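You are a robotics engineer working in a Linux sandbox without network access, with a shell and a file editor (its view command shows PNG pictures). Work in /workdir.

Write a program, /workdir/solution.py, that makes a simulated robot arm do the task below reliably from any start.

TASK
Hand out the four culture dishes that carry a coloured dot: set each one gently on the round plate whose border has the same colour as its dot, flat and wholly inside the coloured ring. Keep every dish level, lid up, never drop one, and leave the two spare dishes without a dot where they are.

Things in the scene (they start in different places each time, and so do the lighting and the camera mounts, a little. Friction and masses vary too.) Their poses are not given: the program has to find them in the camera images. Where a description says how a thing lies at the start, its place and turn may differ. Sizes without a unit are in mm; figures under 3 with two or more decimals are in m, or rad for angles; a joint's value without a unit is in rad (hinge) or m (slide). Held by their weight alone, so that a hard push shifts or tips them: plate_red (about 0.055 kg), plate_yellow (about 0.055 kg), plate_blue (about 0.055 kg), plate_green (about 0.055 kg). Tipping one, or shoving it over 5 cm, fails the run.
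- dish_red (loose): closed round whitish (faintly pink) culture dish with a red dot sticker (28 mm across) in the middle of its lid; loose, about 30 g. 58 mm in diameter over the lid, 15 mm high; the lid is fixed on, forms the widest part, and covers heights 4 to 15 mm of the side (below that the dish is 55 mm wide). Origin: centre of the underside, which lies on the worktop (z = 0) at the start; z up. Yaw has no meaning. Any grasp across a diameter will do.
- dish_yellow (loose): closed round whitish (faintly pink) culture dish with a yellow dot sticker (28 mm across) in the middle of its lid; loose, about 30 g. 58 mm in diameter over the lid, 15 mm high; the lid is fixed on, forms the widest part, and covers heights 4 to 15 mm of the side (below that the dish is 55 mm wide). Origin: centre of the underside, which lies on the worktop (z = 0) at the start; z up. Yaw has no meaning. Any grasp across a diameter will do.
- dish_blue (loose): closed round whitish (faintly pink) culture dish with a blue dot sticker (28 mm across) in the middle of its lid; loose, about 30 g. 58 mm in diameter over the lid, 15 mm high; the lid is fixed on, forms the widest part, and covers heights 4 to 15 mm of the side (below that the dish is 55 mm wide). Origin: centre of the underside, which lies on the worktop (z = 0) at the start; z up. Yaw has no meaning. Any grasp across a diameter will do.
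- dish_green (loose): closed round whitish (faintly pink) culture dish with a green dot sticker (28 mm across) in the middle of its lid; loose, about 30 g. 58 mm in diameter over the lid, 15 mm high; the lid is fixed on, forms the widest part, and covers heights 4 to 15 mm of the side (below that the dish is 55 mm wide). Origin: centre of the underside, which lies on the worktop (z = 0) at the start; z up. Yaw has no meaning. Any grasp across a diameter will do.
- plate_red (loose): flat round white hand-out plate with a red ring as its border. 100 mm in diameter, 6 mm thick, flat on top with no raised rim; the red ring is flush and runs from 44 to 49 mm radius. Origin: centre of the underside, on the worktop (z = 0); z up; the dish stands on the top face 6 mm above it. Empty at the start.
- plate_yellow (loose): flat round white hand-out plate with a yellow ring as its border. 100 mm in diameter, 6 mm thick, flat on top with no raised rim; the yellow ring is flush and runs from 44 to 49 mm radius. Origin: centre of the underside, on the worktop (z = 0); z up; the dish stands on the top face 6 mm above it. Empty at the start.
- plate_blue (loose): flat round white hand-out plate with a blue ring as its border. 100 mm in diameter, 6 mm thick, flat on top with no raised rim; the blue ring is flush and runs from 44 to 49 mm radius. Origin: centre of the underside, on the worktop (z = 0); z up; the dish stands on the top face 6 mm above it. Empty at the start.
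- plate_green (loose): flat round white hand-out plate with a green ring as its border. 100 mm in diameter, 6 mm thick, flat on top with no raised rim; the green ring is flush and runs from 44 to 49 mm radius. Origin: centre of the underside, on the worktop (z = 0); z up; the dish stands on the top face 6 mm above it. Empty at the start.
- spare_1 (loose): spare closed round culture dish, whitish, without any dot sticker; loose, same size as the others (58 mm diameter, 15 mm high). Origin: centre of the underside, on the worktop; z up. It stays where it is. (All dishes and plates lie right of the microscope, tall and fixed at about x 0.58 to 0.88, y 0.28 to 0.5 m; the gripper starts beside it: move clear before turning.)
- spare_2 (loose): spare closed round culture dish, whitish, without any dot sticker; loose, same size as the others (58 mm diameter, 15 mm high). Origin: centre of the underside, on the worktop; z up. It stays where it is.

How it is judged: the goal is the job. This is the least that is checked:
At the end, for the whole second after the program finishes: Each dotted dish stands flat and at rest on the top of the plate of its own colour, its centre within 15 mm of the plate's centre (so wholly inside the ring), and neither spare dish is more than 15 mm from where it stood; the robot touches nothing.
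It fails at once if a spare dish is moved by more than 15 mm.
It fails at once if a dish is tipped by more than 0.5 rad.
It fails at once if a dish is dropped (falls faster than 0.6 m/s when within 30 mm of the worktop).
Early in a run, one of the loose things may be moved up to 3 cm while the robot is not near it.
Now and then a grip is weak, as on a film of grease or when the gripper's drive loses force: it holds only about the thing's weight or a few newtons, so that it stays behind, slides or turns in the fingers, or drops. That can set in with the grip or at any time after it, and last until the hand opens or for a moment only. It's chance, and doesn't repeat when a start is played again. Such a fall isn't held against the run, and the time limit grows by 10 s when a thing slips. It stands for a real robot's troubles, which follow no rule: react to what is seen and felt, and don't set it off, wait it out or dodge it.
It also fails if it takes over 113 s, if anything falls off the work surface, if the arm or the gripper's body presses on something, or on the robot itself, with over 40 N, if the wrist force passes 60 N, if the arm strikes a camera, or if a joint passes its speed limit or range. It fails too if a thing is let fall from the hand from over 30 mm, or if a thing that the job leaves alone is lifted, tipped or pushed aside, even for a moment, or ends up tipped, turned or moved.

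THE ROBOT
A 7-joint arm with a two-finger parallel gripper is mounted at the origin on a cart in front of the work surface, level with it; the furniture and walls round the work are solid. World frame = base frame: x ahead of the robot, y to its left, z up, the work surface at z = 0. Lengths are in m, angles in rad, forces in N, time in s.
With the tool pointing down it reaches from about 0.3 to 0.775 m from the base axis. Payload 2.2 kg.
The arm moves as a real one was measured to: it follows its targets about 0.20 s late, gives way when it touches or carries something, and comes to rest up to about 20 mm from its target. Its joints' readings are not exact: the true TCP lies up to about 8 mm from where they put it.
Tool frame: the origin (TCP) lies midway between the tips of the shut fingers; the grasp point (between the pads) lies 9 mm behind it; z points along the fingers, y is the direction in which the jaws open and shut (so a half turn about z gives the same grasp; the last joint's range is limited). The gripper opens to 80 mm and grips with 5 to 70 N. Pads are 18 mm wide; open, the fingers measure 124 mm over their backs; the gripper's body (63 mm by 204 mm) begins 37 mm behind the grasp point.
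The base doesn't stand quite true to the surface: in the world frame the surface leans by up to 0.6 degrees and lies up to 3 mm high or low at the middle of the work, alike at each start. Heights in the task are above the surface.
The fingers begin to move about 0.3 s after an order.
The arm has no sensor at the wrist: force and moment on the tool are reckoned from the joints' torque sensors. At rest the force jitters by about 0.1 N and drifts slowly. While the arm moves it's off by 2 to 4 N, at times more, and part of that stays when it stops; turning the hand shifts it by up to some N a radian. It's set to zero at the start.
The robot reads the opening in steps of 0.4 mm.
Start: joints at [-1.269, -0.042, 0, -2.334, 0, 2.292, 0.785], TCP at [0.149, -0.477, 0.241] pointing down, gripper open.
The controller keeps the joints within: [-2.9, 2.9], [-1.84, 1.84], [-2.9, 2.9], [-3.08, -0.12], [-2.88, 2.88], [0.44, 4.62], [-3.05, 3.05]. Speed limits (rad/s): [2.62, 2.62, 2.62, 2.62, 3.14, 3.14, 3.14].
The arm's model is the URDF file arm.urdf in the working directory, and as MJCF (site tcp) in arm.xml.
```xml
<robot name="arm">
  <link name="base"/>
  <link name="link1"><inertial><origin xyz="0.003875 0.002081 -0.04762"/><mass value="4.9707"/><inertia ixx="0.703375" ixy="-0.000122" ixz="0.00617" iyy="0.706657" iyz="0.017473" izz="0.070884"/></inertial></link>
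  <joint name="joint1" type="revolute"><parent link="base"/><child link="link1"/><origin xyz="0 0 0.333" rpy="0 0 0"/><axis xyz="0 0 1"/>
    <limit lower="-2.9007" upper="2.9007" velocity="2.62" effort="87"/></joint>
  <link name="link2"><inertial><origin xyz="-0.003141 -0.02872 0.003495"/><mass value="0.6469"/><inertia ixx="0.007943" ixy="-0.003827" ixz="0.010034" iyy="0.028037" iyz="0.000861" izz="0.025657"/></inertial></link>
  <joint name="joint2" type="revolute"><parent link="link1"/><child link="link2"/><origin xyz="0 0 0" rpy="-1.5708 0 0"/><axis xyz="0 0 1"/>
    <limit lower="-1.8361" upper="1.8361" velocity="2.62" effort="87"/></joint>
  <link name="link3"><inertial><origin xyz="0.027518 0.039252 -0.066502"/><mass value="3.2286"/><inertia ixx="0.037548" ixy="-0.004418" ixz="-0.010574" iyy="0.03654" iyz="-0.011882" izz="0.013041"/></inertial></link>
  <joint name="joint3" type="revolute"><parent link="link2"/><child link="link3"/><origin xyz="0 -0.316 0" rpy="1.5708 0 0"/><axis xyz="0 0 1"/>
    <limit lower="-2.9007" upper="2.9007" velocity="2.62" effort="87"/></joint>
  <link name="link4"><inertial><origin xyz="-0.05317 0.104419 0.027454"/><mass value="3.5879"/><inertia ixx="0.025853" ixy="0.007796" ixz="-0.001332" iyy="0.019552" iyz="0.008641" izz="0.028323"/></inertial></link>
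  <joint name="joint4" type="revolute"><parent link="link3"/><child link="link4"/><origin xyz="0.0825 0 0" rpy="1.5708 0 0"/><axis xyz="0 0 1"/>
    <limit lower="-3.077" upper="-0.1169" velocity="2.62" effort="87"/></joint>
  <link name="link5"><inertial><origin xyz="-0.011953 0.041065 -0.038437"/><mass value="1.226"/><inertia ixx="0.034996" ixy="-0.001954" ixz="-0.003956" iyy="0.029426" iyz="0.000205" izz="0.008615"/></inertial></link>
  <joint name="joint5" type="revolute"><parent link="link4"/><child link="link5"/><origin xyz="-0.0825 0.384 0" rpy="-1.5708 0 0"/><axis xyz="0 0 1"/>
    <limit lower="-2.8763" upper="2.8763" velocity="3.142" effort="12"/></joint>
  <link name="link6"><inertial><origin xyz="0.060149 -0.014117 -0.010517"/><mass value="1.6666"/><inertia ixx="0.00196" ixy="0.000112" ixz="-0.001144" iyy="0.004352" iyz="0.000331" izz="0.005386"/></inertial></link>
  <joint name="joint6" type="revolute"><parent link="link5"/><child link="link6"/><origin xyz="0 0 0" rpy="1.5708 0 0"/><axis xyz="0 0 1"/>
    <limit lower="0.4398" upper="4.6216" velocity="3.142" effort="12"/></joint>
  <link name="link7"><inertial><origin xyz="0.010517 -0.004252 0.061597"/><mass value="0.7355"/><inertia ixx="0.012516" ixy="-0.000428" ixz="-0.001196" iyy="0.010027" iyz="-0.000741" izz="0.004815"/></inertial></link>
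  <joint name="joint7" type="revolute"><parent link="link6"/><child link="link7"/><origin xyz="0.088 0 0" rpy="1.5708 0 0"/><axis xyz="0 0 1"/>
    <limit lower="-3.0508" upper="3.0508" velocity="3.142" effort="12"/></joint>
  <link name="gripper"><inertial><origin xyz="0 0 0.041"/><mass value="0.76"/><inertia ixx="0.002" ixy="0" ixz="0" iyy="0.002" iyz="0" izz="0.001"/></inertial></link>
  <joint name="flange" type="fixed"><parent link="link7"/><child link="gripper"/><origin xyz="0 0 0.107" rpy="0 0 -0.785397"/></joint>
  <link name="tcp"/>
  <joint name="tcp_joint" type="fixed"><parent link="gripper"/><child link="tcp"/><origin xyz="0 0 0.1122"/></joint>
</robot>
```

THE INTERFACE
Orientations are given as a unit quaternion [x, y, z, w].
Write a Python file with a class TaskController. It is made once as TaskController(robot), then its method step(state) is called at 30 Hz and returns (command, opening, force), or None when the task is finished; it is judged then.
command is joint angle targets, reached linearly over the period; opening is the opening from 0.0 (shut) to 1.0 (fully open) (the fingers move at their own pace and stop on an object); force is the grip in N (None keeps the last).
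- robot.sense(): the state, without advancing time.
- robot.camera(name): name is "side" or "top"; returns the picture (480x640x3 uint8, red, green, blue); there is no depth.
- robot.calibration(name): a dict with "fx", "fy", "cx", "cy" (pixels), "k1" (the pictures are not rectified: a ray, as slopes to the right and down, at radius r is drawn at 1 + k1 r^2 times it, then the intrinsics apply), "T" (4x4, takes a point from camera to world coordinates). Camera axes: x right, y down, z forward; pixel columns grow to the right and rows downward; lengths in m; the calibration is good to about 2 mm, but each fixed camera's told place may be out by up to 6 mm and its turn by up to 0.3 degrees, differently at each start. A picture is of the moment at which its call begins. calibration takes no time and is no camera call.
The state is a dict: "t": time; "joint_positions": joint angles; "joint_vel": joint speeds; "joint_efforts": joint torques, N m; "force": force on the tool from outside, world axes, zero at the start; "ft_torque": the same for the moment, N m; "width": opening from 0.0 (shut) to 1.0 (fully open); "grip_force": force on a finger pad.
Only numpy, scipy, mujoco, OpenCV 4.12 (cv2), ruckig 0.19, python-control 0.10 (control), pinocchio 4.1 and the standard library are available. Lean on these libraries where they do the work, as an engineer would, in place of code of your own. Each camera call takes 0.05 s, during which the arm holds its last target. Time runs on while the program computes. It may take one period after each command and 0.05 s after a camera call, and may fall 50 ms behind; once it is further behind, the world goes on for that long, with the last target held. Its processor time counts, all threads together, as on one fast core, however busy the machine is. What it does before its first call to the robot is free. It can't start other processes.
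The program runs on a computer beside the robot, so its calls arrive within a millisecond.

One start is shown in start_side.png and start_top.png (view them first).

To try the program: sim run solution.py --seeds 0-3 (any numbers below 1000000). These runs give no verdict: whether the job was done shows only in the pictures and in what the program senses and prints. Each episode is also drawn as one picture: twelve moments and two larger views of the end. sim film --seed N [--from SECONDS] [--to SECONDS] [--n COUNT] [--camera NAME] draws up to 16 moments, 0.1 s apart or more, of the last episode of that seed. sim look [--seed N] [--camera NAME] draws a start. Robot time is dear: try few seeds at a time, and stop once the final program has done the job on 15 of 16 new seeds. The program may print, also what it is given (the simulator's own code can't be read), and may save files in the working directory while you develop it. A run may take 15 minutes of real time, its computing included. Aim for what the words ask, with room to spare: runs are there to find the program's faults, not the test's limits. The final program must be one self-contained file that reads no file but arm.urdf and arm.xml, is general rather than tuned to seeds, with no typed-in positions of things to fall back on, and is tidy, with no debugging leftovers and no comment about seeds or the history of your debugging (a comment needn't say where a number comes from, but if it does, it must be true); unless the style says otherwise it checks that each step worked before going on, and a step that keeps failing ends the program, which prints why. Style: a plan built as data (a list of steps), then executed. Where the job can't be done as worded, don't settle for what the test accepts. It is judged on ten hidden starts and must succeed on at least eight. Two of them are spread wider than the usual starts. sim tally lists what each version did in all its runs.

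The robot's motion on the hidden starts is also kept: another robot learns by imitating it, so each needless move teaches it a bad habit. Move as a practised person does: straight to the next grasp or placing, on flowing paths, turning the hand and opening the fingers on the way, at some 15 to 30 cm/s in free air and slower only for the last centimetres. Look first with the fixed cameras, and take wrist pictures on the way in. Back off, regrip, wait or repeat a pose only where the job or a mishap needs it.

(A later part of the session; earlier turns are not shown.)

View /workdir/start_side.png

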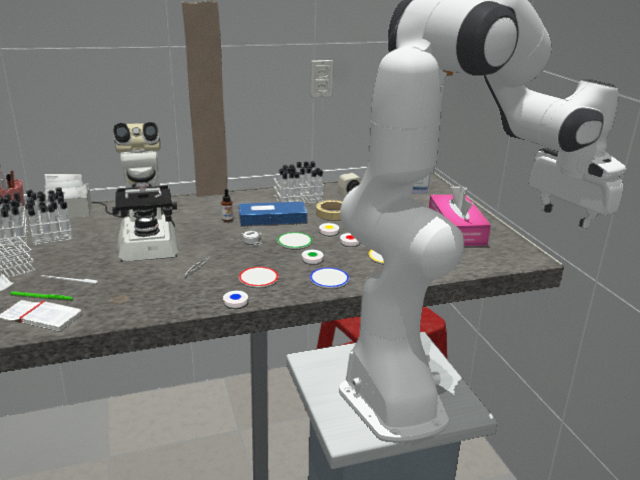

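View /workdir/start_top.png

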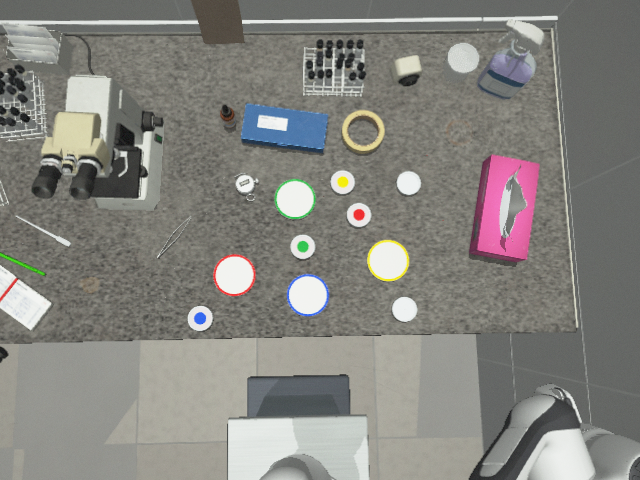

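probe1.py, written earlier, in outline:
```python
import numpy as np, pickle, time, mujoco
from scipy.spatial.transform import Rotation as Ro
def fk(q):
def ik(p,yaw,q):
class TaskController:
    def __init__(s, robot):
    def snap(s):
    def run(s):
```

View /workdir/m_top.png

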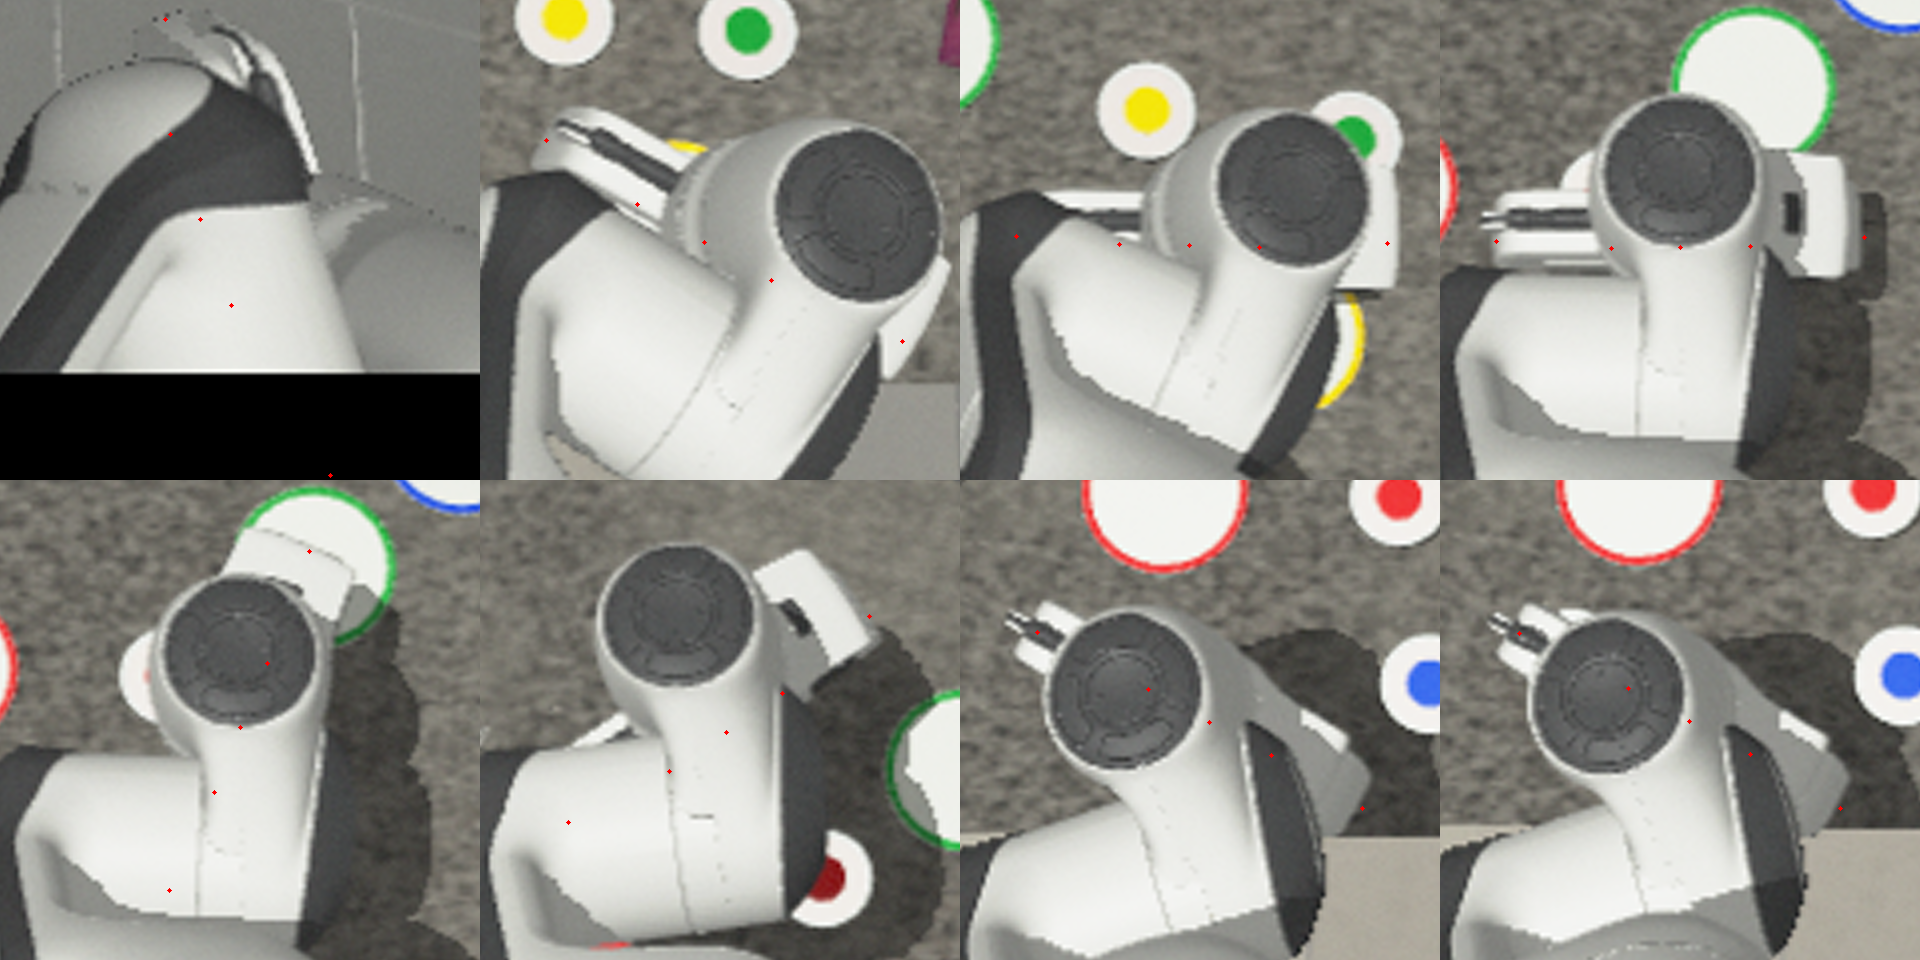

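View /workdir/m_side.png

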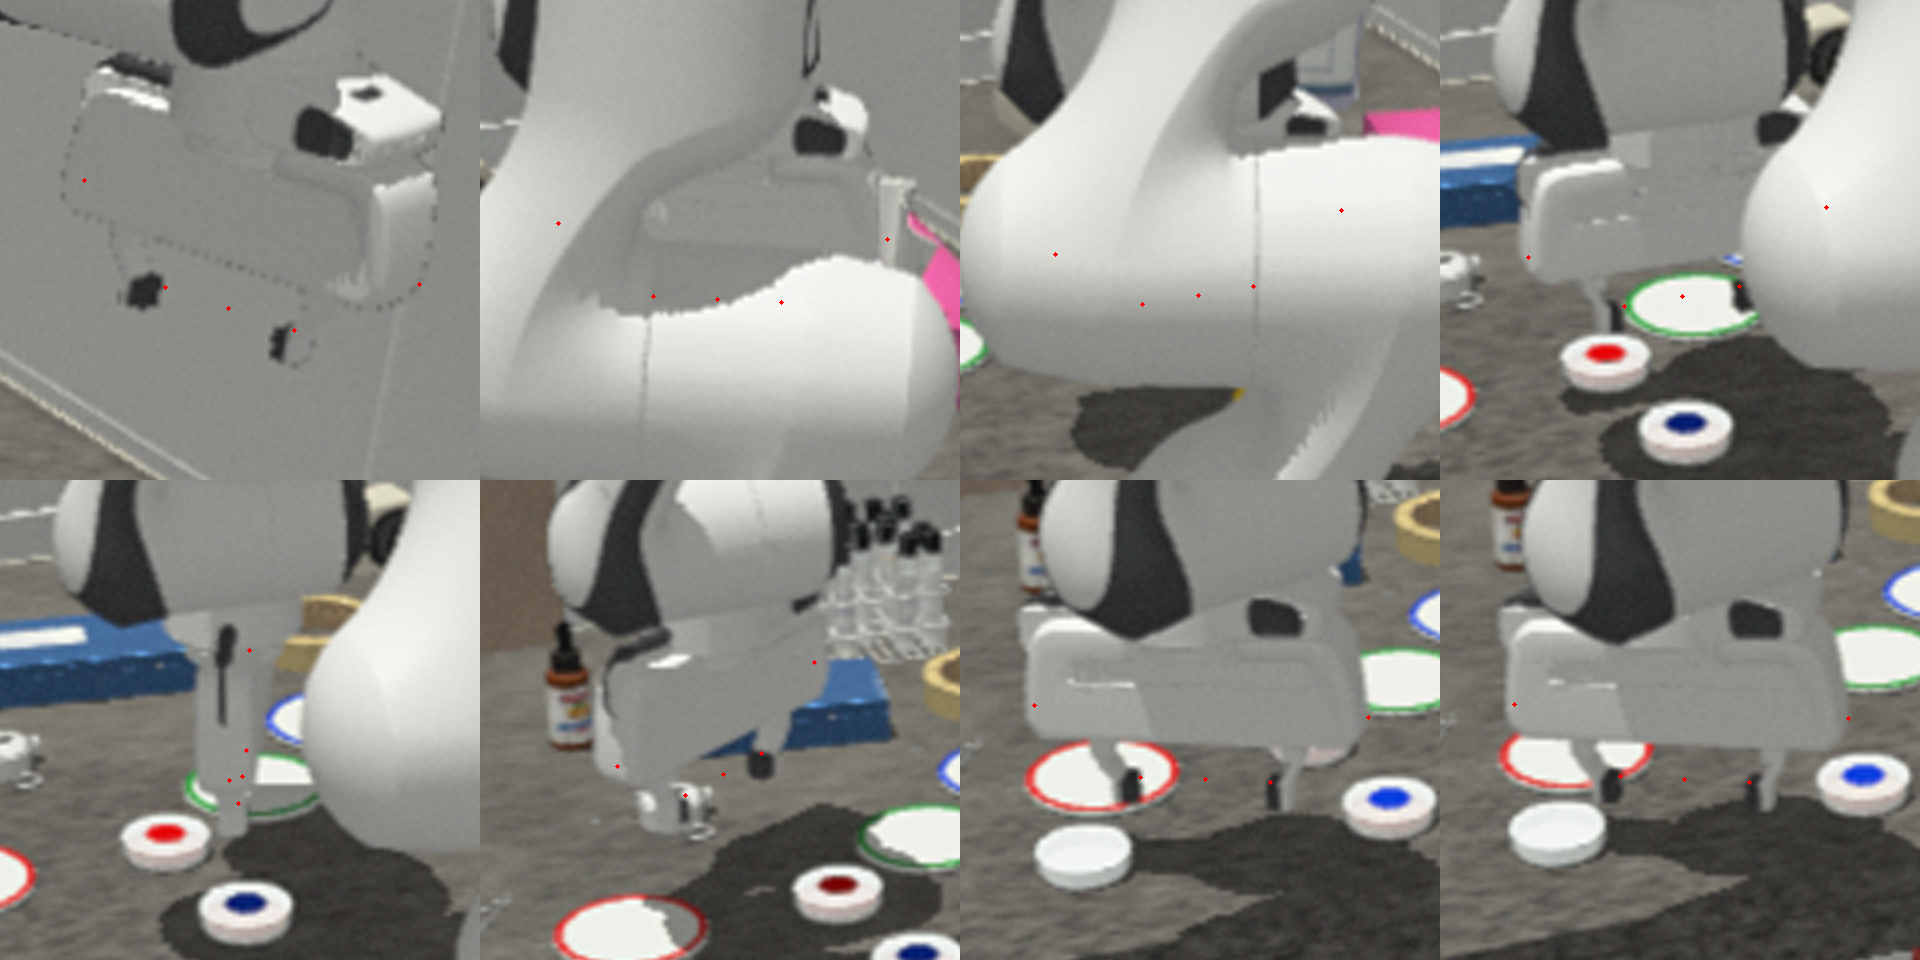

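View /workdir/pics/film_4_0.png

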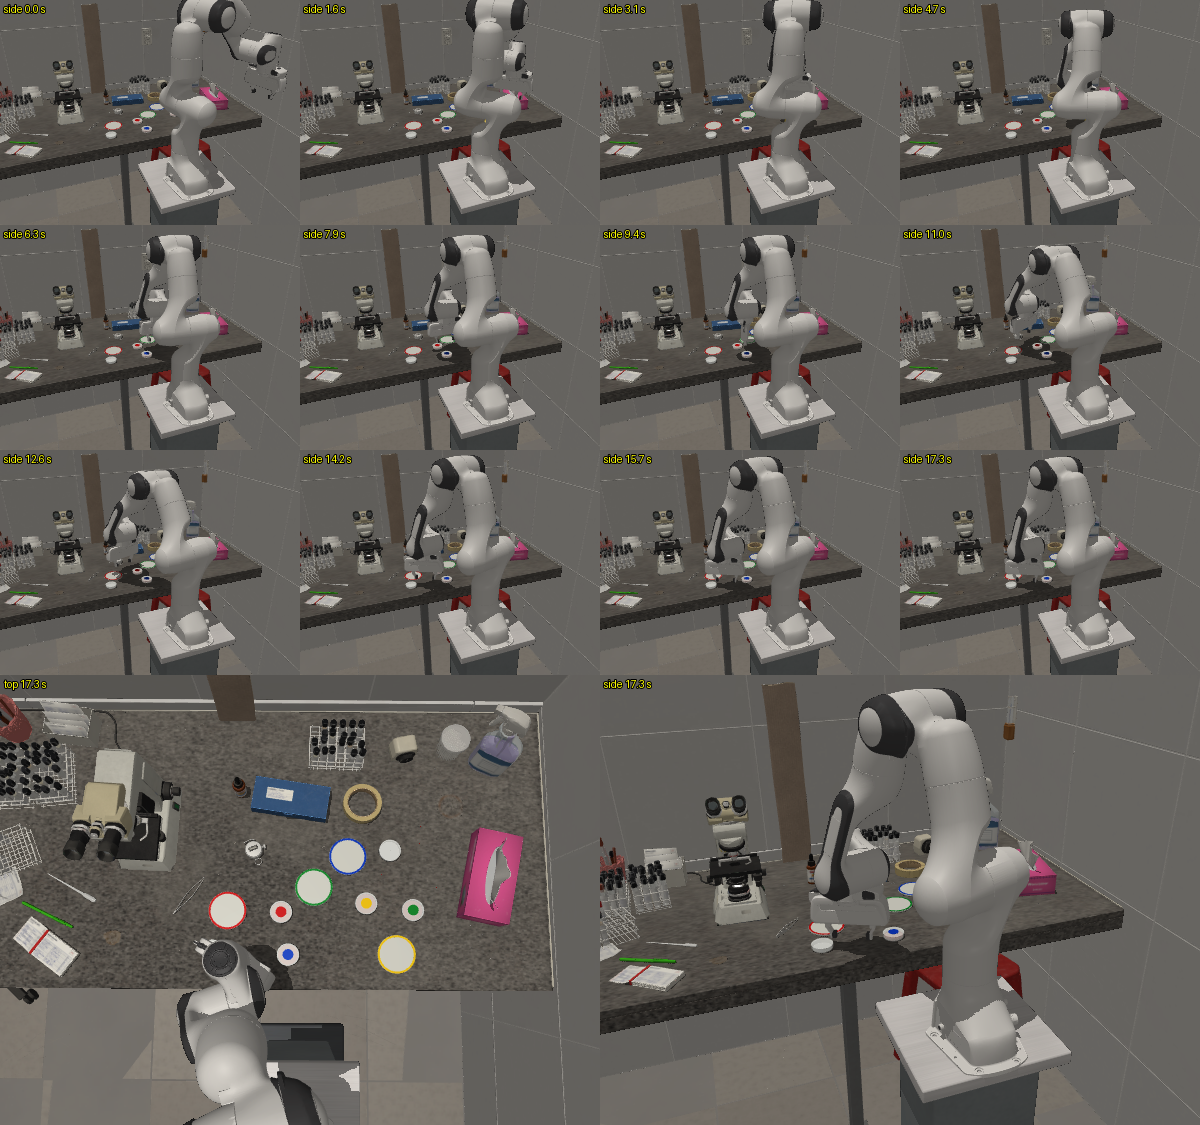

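```bash
cd /workdir; cat > ident.py <<'E'
import pickle,glob,numpy as np,mujoco
from scipy.optimize import least_squares
from multiprocessing import Pool
np.set_printoptions(precision=3,suppress=True,linewidth=200)
class Plant:
    def __init__(s,p,q0):
        s.m=mujoco.MjModel.from_xml_path('arm.xml'); s.m.opt.gravity[:]=0; s.m.opt.timestep=1/300; s.m.opt.integrator=3
        s.Kq,s.Dq,s.F=np.exp(p[:7]),np.exp(p[7:14]),np.exp(p[14:21]); k=np.exp(p[21:25]); s.b=p[25:32]; s.tau=np.exp(p[32])
        s.Kx=np.repeat(k[:2],3); s.Dx=np.repeat(k[2:],3)
        s.m.dof_frictionloss[:]=s.F; s.m.dof_damping[:]=s.Dq; s.m.dof_solimp[:,:2]=.999; s.m.dof_solref[:,0]=.007
        s.d=mujoco.MjData(s.m); s.d.qpos[:]=q0; s.c=q0.copy(); s.f=q0.copy(); s.f2=q0.copy(); s.J=np.zeros((6,7)); mujoco.mj_forward(s.m,s.d); s.ext=None
    def go(s,c,n=10):
        d=s.d
        mujoco.mj_jacSite(s.m,d,s.J[:3],s.J[3:],0); J=s.J
        K=np.diag(s.Kq)+J.T@(s.Kx[:,None]*J); D=J.T@(s.Dx[:,None]*J); a=1-np.exp(-1/300/s.tau)
        for i in range(n):
            s.f+=(s.c+(c-s.c)*(i+1)/n-s.f)*a
            d.qfrc_applied[:]=K@(s.f-d.qpos)-D@d.qvel+s.b
            if s.ext: d.qfrc_applied[:]+=J[:3].T@s.ext(d.site_xpos[0],J[:3]@d.qvel)
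            mujoco.mj_step(s.m,d)
        s.c=c.copy(); return d.qpos.copy()
if __name__=='__main__':
    cal,log,pics=pickle.load(open(sorted(glob.glob('data/p1_*'))[-1],'rb'))
    Q=np.array([l[0]['joint_positions'] for l in log]); C=np.array([l[1] for l in log])
    p0=np.r_[np.log([40,30,50,25,35,25,10,4,6,5,5,3,2,1,1,1.5,1,1,.6,.4,.3,750,15,37,2]),np.zeros(7),np.log(.06)]
    def res(p):
        P=Plant(p,Q[0]); o=np.array([P.go(c) for c in C[:-1]])
        return np.r_[(o-Q[1:]).ravel()*1e3,(p-p0)*5]
    print(np.std(res(p0)))
    pool=Pool(4)
    def jac(p):
        R=pool.map(res,[p]+[p+.02*e for e in np.eye(len(p))]); return (np.array(R[1:])-R[0]).T/.02
    r=least_squares(res,p0,jac,max_nfev=20); p=r.x
    print(r.fun[:-33].reshape(-1,7).std(0)); print(np.exp(p[:21]).reshape(3,7),np.exp(p[21:25]),p[25:32],np.exp(p[32])); np.save('data/plant.npy',p)
E
time OMP_NUM_THREADS=1 python ident.py
```

```text
10.644931773735184
[1.024 1.303 0.249 1.661 0.013 1.455 0.921]
[[ 81.512  44.924 123.379  26.466  35.     36.633   3.351]
 [  8.246   7.84    3.736   5.501   3.      2.873   0.39 ]
 [  0.959   1.155   0.655   0.686   0.6     0.797   0.175]] [212.512   7.897  13.131   0.87 ] [-0.028  1.381  0.41  -0.851  0.038 -0.31   0.009] 0.0878364948325733

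real	0m10.705s
user	0m29.871s
sys	0m0.231s
```

```bash
cd /workdir; cat > tune.py <<'E'
import numpy as np, itertools
from ident import Plant
from probe1 import fk,ik
from multiprocessing import Pool
np.set_printoptions(precision=2,suppress=True,linewidth=200)
p=np.load('data/plant.npy'); q0=np.array([-1.269,-.042,0,-2.334,0,2.292,.785])
rng=np.random.default_rng(0)
def mj(u): u=np.clip(u,0,1); return u**3*(10-15*u+6*u*u)
x=np.array([.149,-.477,.241,-1.269]); X=[];mark=[]
for i in range(8):
    w=np.array([rng.uniform(.36,.68),rng.uniform(-.3,.25),.003,rng.uniform(-1,1)]); T=.7+np.linalg.norm(w[:2]-x[:2])/.27
    for t in np.arange(0,.35+T+1.6,1/30):
        y=x+(w-x)*mj((t-.35)/T); y[2]=x[2]+(.06-x[2])*mj(t/(.8 if i else 2))-.04*mj((t-T+.1)/.7)-.017*np.clip((t-T-.45)/.6,0,1); X.append(y); mark.append(0 if t<T+.6 else 1 if t<T+1.4 else 2)
    x=w
X=np.array(X);mark=np.array(mark);Q=[];q=q0
for y in X: q=ik(y[:3],y[3],q);Q.append(q)
def run(a):
    kp,ki,ff,sc=a; pp=p.copy(); pp[14:21]+=np.log(sc); P=Plant(pp,q0); q=q0.copy(); f1=q0.copy();f2=q0.copy();I=np.zeros(7);s=np.zeros(7);prev=q0;E=[];C=[];Tl=[]
    F=np.array([7,15,6,14,10,18,15])*1e-3*ff; qd=q0
    for r in Q:
        e=f2-q; I+=ki*e/30; s=np.clip(s+(r-prev)/.004,-1,1)
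        c=r+F*s+kp*e+I; C.append(c)
        q=P.go(c); f1+=((r+prev)/2-f1)*(1-np.exp(-1/30/.1)); f2+=(f1-f2)*(1-np.exp(-1/30/.125)); prev=r
        a1,M=fk(q); E.append((a1-fk(f2)[0])*1e3); Tl.append(np.hypot(*M[:2,2]))
    E=np.array(E); Tl=np.array(Tl)
    return a,np.abs(E).max(0),np.abs(E[mark==1]).max(0),np.abs(E[mark==2]).max(0),round(Tl[mark>0].max(),3),round(np.diff(C,2,axis=0).std()*1e3,2)
for o in Pool(4).map(run,[(kp,ki,ff,sc) for kp,ki in[(0,2),(1,2),(1,4),(1.5,4),(2,4),(2,7),(3,6)] for ff,sc in ((0,1),(.8,1),(.8,.7),(.8,1.4))]): print(*o)
E
OMP_NUM_THREADS=1 python tune.py
cat > cap.py <<'E'
import pickle,glob,cv2,numpy as np
from probe1 import fk
from scipy.optimize import least_squares
np.set_printoptions(precision=4,suppress=True,linewidth=200)
cal,log,pics=pickle.load(open(sorted(glob.glob('data/p1_*'))[-1],'rb'))
import probe1
def proj(c,P):
    T=c['T'];p=(np.atleast_2d(P)-T[:3,3])@T[:3,:3];s=p[:,:2]/p[:,2:];s=s*(1+c['k1']*(s**2).sum(1,keepdims=True));return s*[c['fx'],c['fy']]+[c['cx'],c['cy']]
o=[]
for n,st,im in pics[2:]:
    if n!='top':continue
    P,M=fk(st['joint_positions']); R=probe1.d.body('link6').xmat.reshape(3,3)
    g=(np.arange(400)-200)*.0003; G=P-M[:,2]*.28+ (-g[:,None,None])*R[:,0]+g[None,:,None]*R[:,2]
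    uv=proj(cal[n],G.reshape(-1,3)).reshape(400,400,2).astype('f4'); c=cv2.remap(im[...,::-1].copy(),uv,None,cv2.INTER_CUBIC); cv2.circle(c,(200,200),2,(0,0,255),-1); o.append(c); print(R[:,0],R[:,2],im[tuple(uv[200,200,::-1].astype(int))])
o.append(o[0]*0);cv2.imwrite('m.png',np.vstack([np.hstack(o[:4]),np.hstack(o[4:])]))
E
python cap.py
```

View /workdir/m.png

```text
(0, 2, 0, 1) [13.1  14.54 20.43] [ 8.81 13.25 18.14] [5.34 1.63 5.02] 0.035 0.68
(0, 2, 0.8, 1) [11.16 13.72 13.69] [ 5.55 11.28 12.97] [3.84 1.4  3.96] 0.017 1.19
(0, 2, 0.8, 0.7) [ 9.79 12.36 13.49] [ 6.55 11.1  12.45] [3.3  1.59 3.71] 0.014 1.19
(0, 2, 0.8, 1.4) [13.14 14.92 16.9 ] [ 4.67 11.88 14.2 ] [4.69 1.09 4.58] 0.021 1.19
(1, 2, 0, 1) [ 9.09  9.09 13.93] [7.9  9.09 6.53] [3.38 3.28 3.96] 0.018 0.84
(1, 2, 0.8, 1) [10.12  9.18 12.21] [3.95 6.53 7.56] [3.   2.77 4.73] 0.011 1.26
(1, 2, 0.8, 0.7) [ 9.25 10.05 11.71] [3.65 5.74 8.98] [2.93 2.56 4.8 ] 0.007 1.24
(1, 2, 0.8, 1.4) [12.03  8.39 13.23] [6.64 8.09 6.39] [2.94 3.03 4.29] 0.014 1.29
(1, 4, 0, 1) [ 9.04 10.78 15.42] [ 8.22 10.47  8.16] [3.71 2.44 5.62] 0.02 0.88
(1, 4, 0.8, 1) [10.62  9.97 12.93] [5.18 5.65 8.01] [3.83 1.78 5.  ] 0.012 1.28
(1, 4, 0.8, 0.7) [ 9.78  9.9  11.59] [5.1  5.17 8.76] [4.19 2.02 5.16] 0.01 1.27
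(1, 4, 0.8, 1.4) [11.63  9.02 17.34] [5.41 7.53 8.07] [3.21 2.3  4.83] 0.019 1.32
(1.5, 4, 0, 1) [366.41 580.6   53.64] [296.35 553.9   53.64] [345.33 580.6   38.54] 0.19 45.24
(1.5, 4, 0.8, 1) [369.67 577.85  53.89] [302.19 533.07  53.89] [327.28 572.01  41.75] 0.191 44.97
(1.5, 4, 0.8, 0.7) [373.23 575.67  59.94] [358.56 562.98  57.4 ] [373.23 569.91  36.55] 0.203 51.7
(1.5, 4, 0.8, 1.4) [11.97  9.06 13.37] [ 7.46  7.73 12.26] [4.4  3.4  6.69] 0.027 1.51
(2, 4, 0, 1) [1450.23 1173.36  787.21] [1192.01 1105.4   491.14] [1072.05 1103.01  603.1 ] 0.998 385.76
(2, 4, 0.8, 1) [1442.38 1149.86  653.86] [1035.35 1112.87  229.36] [1119.23 1076.82  342.89] 0.859 300.87
(2, 4, 0.8, 0.7) [1374.89 1134.84  855.82] [1266.68 1134.84  540.98] [1035.    982.05  567.5 ] 1.0 366.97
(2, 4, 0.8, 1.4) [1122.48 1099.15  526.94] [1070.22 1099.15  317.51] [1013.28 1084.68  226.1 ] 0.68 273.33
(2, 7, 0, 1) [1538.13 1163.82  986.55] [1530.27 1134.44  986.55] [1512.59 1156.49  849.13] 0.998 698.73
(2, 7, 0.8, 1) [1512.4  1148.55 1031.53] [1240.11 1148.55 1031.53] [1328.25 1048.51 1019.83] 1.0 674.03
(2, 7, 0.8, 0.7) [1558.85 1152.93 1036.43] [1293.46 1125.49  872.38] [1523.44 1152.93  606.15] 1.0 711.85
(2, 7, 0.8, 1.4) [1502.28 1155.51  936.09] [1502.28 1155.51  877.  ] [1457.   1086.63  936.09] 0.999 437.57
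(3, 6, 0, 1) [1568.29 1172.13 1182.43] [1480.66 1172.13 1182.43] [1532.25 1002.42 1008.12] 1.0 2388.6
(3, 6, 0.8, 1) [1580.33 1120.49 1183.14] [1469.49 1012.38 1183.14] [1384.7  1049.34  904.73] 1.0 2160.67
(3, 6, 0.8, 0.7) [1580.05 1197.78 1187.01] [1444.3  1082.15 1118.78] [1474.67 1197.78 1187.01] 1.0 2545.41
(3, 6, 0.8, 1.4) [1511.85 1115.39 1172.19] [1479.86 1102.35 1025.81] [1478.94 1069.39 1172.19] 1.0 2243.03
[ 0.8599 -0.5102 -0.0191] [-0.5103 -0.86   -0.0007] [80 83 81]
[ 0.9233 -0.3837 -0.0187] [-0.3838 -0.9234 -0.0028] [80 80 83]
[ 0.9997 -0.0003 -0.023 ] [-0.0004 -1.     -0.0022] [80 82 81]
[ 0.9997 -0.0003 -0.023 ] [-0.0004 -1.     -0.0022] [82 84 83]
[0.9876 0.157  0.0033] [ 0.157  -0.9876 -0.0034] [78 81 80]
[ 0.9374  0.3472 -0.0261] [ 0.3473 -0.9378 -0.0015] [86 88 86]
[ 0.9376  0.3472 -0.0212] [ 0.3472 -0.9378 -0.0017] [90 93 90]
```

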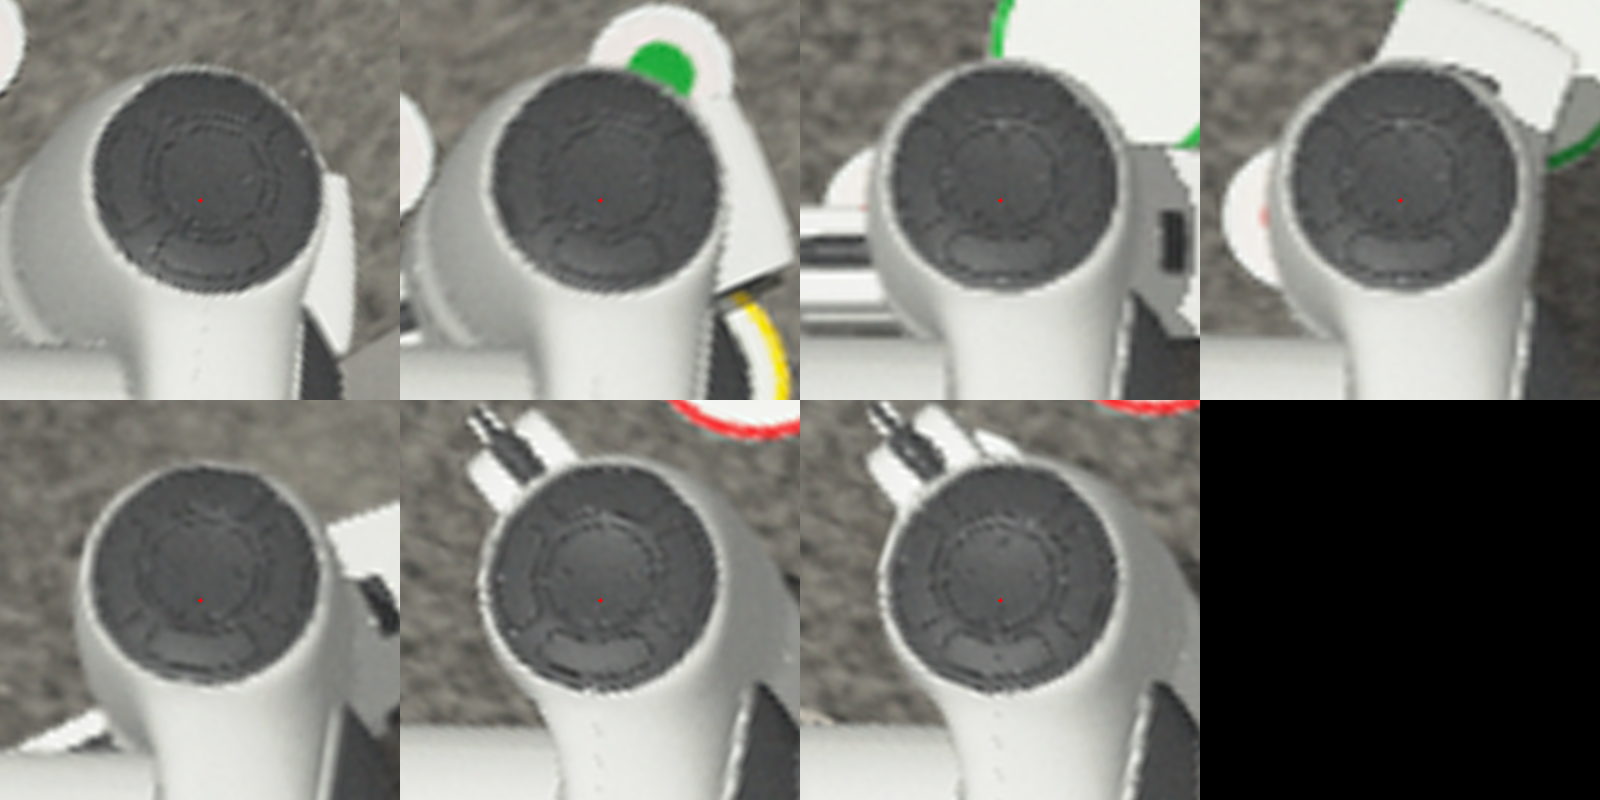

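```bash
cd /workdir; cat > ident2.py <<'E'
import pickle,glob,numpy as np,mujoco,sys
from scipy.optimize import least_squares
from multiprocessing import Pool
np.set_printoptions(precision=3,suppress=True,linewidth=200)
class Plant:
    def __init__(s,p,q0):
        s.m=mujoco.MjModel.from_xml_path('arm.xml'); s.m.opt.gravity[:]=0; s.m.opt.timestep=1/300; s.m.opt.integrator=3
        s.K,s.Dq,s.F=np.exp(p[:7]),np.exp(p[7:14]),np.exp(p[14:21]); s.b=p[21:28]; s.tau=np.exp(p[28]); s.delay=np.exp(p[29])*300
        s.m.dof_frictionloss[:]=s.F; s.m.dof_damping[:]=s.Dq; s.m.dof_solimp[:,:2]=.999; s.m.dof_solref[:,0]=.007
        s.d=mujoco.MjData(s.m); s.d.qpos[:]=q0; s.c=q0.copy(); s.f=q0.copy(); s.h=[q0.copy()]*80; mujoco.mj_forward(s.m,s.d); s.ext=None; s.J=np.zeros((3,7)); s.force=np.zeros(3)
    def go(s,c,n=10):
        d=s.d; a=1-np.exp(-1/300/s.tau); k=int(s.delay); w=s.delay-k
        for i in range(n):
            s.h.append(s.c+(c-s.c)*(i+1)/n)
            s.f+=(s.h[-1-k]*(1-w)+s.h[-2-k]*w-s.f)*a
            d.qfrc_applied[:]=s.K*(s.f-d.qpos)+s.b
            if s.ext:
                mujoco.mj_jacSite(s.m,d,s.J,None,0); s.force=s.ext(d.site_xpos[0],s.J@d.qvel); d.qfrc_applied[:]+=s.J.T@s.force
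            mujoco.mj_step(s.m,d)
        s.c=c.copy(); return d.qpos.copy()
if __name__=='__main__':
    cal,log,pics=pickle.load(open(sorted(glob.glob('data/p1_*'))[-1],'rb'))
    Q=np.array([l[0]['joint_positions'] for l in log]); C=np.array([l[1] for l in log])
    p0=np.r_[np.log([130,90,130,60,50,50,12,12,12,8,8,3,3,1.3,1,1.2,.7,.7,.6,.8,.2]),np.zeros(7),np.log([.04,.04])]
    def res(p):
        P=Plant(p,Q[0]); o=np.array([P.go(c) for c in C[:-1]])
        return np.r_[(o-Q[1:]).ravel()*1e3,(p-p0)*3]
    pool=Pool(4)
    def jac(p):
        R=pool.map(res,[p]+[p+.02*e for e in np.eye(len(p))]); return (np.array(R[1:])-R[0]).T/.02
    r=least_squares(res,p0,jac,max_nfev=30); p=r.x
    print(r.fun[:-30].reshape(-1,7).std(0)); print(np.exp(p[:21]).reshape(3,7),p[21:28],np.exp(p[28:])); np.save('data/plant2.npy',p)
    K=np.exp(p[:7]); print(np.exp(p[7:14])/K,np.exp(p[14:21])/K,p[21:28]/K)
E
OMP_NUM_THREADS=1 python ident2.py
cat > tune2.py <<'E'
exec(open('tune.py').read().split('def run')[0])
import ident2,mujoco,probe1
p2=np.load('data/plant2.npy'); K=np.exp(p2[:7]);D=np.exp(p2[7:14]);F=np.exp(p2[14:21]);b=p2[21:28]
Q=np.array(Q);V=np.gradient(Q,1/30,axis=0);A=np.gradient(V,1/30,axis=0)
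def run(a):
    kp,ki,ff,sc,which=a; pp=(p if which==1 else p2).copy(); pp[14:21]+=np.log(sc); P=(Plant if which==1 else ident2.Plant)(pp,q0); q=q0.copy(); f2=q0.copy();I=np.zeros(7);s=np.zeros(7);prev=q0;E=[];C=[];Tl=[]
    for r,v,ac in zip(Q,V,A):
        e=f2-q; I+=ki*e/30; s=np.clip(s+(r-prev)/.003,-1,1)
        fk(r); mujoco.mj_forward(probe1.m,probe1.d); Ma=np.zeros(7); mujoco.mj_mulM(probe1.m,probe1.d,Ma,ac)
        c=r+(Ma+D*v+ff*F*s-b)/K+kp*e+I; C.append(c)
        q=P.go(c); f2+=(r-f2)*(1/30)/(1/30+np.exp(p2[28:]).sum()); prev=r
        a1,M=fk(q); E.append((a1-fk(f2)[0])*1e3); Tl.append(np.hypot(*M[:2,2]))
    E=np.array(E); Tl=np.array(Tl)
    return a,np.abs(E).max(0),np.abs(E[mark==1]).max(0),np.abs(E[mark==2]).max(0),round(Tl[mark>0].max(),3),round(np.diff(C,2,axis=0).std()*1e3,2)
for o in Pool(4).map(run,[(kp,ki,ff,sc,w) for kp,ki in[(0,0),(0,2),(.5,2),(.5,3),(.8,3)] for ff,sc,w in ((.9,1,2),(.9,1,1),(.9,.7,1),(.9,1.4,1))]): print(*o)
E
OMP_NUM_THREADS=1 python tune2.py
```

```text
[1.939 3.409 1.095 6.572 0.168 4.254 2.845]
[[216.333 171.908 397.466 447.644  49.997  95.406 191.775]
 [ 12.536  24.446 240.355  57.702   3.002   8.352  15.295]
 [  1.624   3.018   0.148   8.4     0.6     1.877   3.199]] [-0.38   2.197  2.498  0.458  0.02   0.208  0.213] [0.071 0.048]
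[0.058 0.142 0.605 0.129 0.06  0.088 0.08 ] [0.008 0.018 0.    0.019 0.012 0.02  0.017] [-0.002  0.013  0.006  0.001  0.     0.002  0.001]
(0, 0, 0.9, 1, 2) [6.048 6.378 5.869] [2.414 0.729 1.725] [1.006 0.73  0.299] 0.004 1.72
(0, 0, 0.9, 1, 1) [13.023 14.899 19.973] [3.872 5.119 4.709] [3.939 5.134 5.06 ] 0.011 1.72
(0, 0, 0.9, 0.7, 1) [14.084 15.689 21.74 ] [5.011 6.67  3.519] [5.039 6.681 3.576] 0.014 1.72
(0, 0, 0.9, 1.4, 1) [11.635 13.866 17.627] [3.256 3.358 6.67 ] [2.612 3.107 7.031] 0.007 1.72
(0, 2, 0.9, 1, 2) [7.263 5.694 6.869] [2.767 2.819 5.555] [1.163 0.592 1.505] 0.008 1.72
(0, 2, 0.9, 1, 1) [16.952 11.118 19.143] [10.437  2.355  6.39 ] [4.389 1.409 2.567] 0.02 1.72
(0, 2, 0.9, 0.7, 1) [17.898 12.235 19.343] [12.615  2.784  5.973] [5.942 1.209 2.555] 0.019 1.72
(0, 2, 0.9, 1.4, 1) [15.484  9.41  18.893] [7.566 2.396 6.82 ] [2.825 0.783 2.514] 0.022 1.72
(0.5, 2, 0.9, 1, 2) [5.801 8.053 6.827] [2.922 2.658 4.438] [0.995 1.962 0.42 ] 0.009 1.73
(0.5, 2, 0.9, 1, 1) [12.412  8.465 13.684] [7.963 2.027 3.459] [2.444 0.847 2.102] 0.014 1.73
(0.5, 2, 0.9, 0.7, 1) [13.318  9.557 13.813] [9.829 2.216 3.522] [4.091 1.029 1.952] 0.014 1.72
(0.5, 2, 0.9, 1.4, 1) [11.03   7.048 13.397] [5.548 1.958 5.98 ] [2.464 0.819 2.566] 0.015 1.73
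(0.5, 3, 0.9, 1, 2) [5.945 8.453 9.088] [2.672 2.537 5.267] [1.081 1.174 1.118] 0.01 1.73
(0.5, 3, 0.9, 1, 1) [12.674  8.872 14.354] [9.538 2.153 6.169] [3.067 0.715 1.452] 0.017 1.73
(0.5, 3, 0.9, 0.7, 1) [13.421 10.018 14.576] [11.478  2.288  5.077] [2.582 1.01  1.935] 0.016 1.73
(0.5, 3, 0.9, 1.4, 1) [11.242  7.214 13.821] [6.955 2.105 8.867] [3.387 0.769 1.933] 0.017 1.74
(0.8, 3, 0.9, 1, 2) [ 5.769 15.074 10.779] [4.017 5.991 6.051] [1.586 1.842 1.984] 0.014 1.75
(0.8, 3, 0.9, 1, 1) [10.522  7.873 12.225] [9.199 3.195 3.685] [2.996 0.822 2.616] 0.013 1.74
(0.8, 3, 0.9, 0.7, 1) [11.358  8.62  12.47 ] [11.123  4.067  5.031] [2.816 0.723 2.057] 0.013 1.74
(0.8, 3, 0.9, 1.4, 1) [ 9.319  6.231 11.89 ] [6.659 2.595 6.715] [3.963 1.024 2.48 ] 0.013 1.75
```

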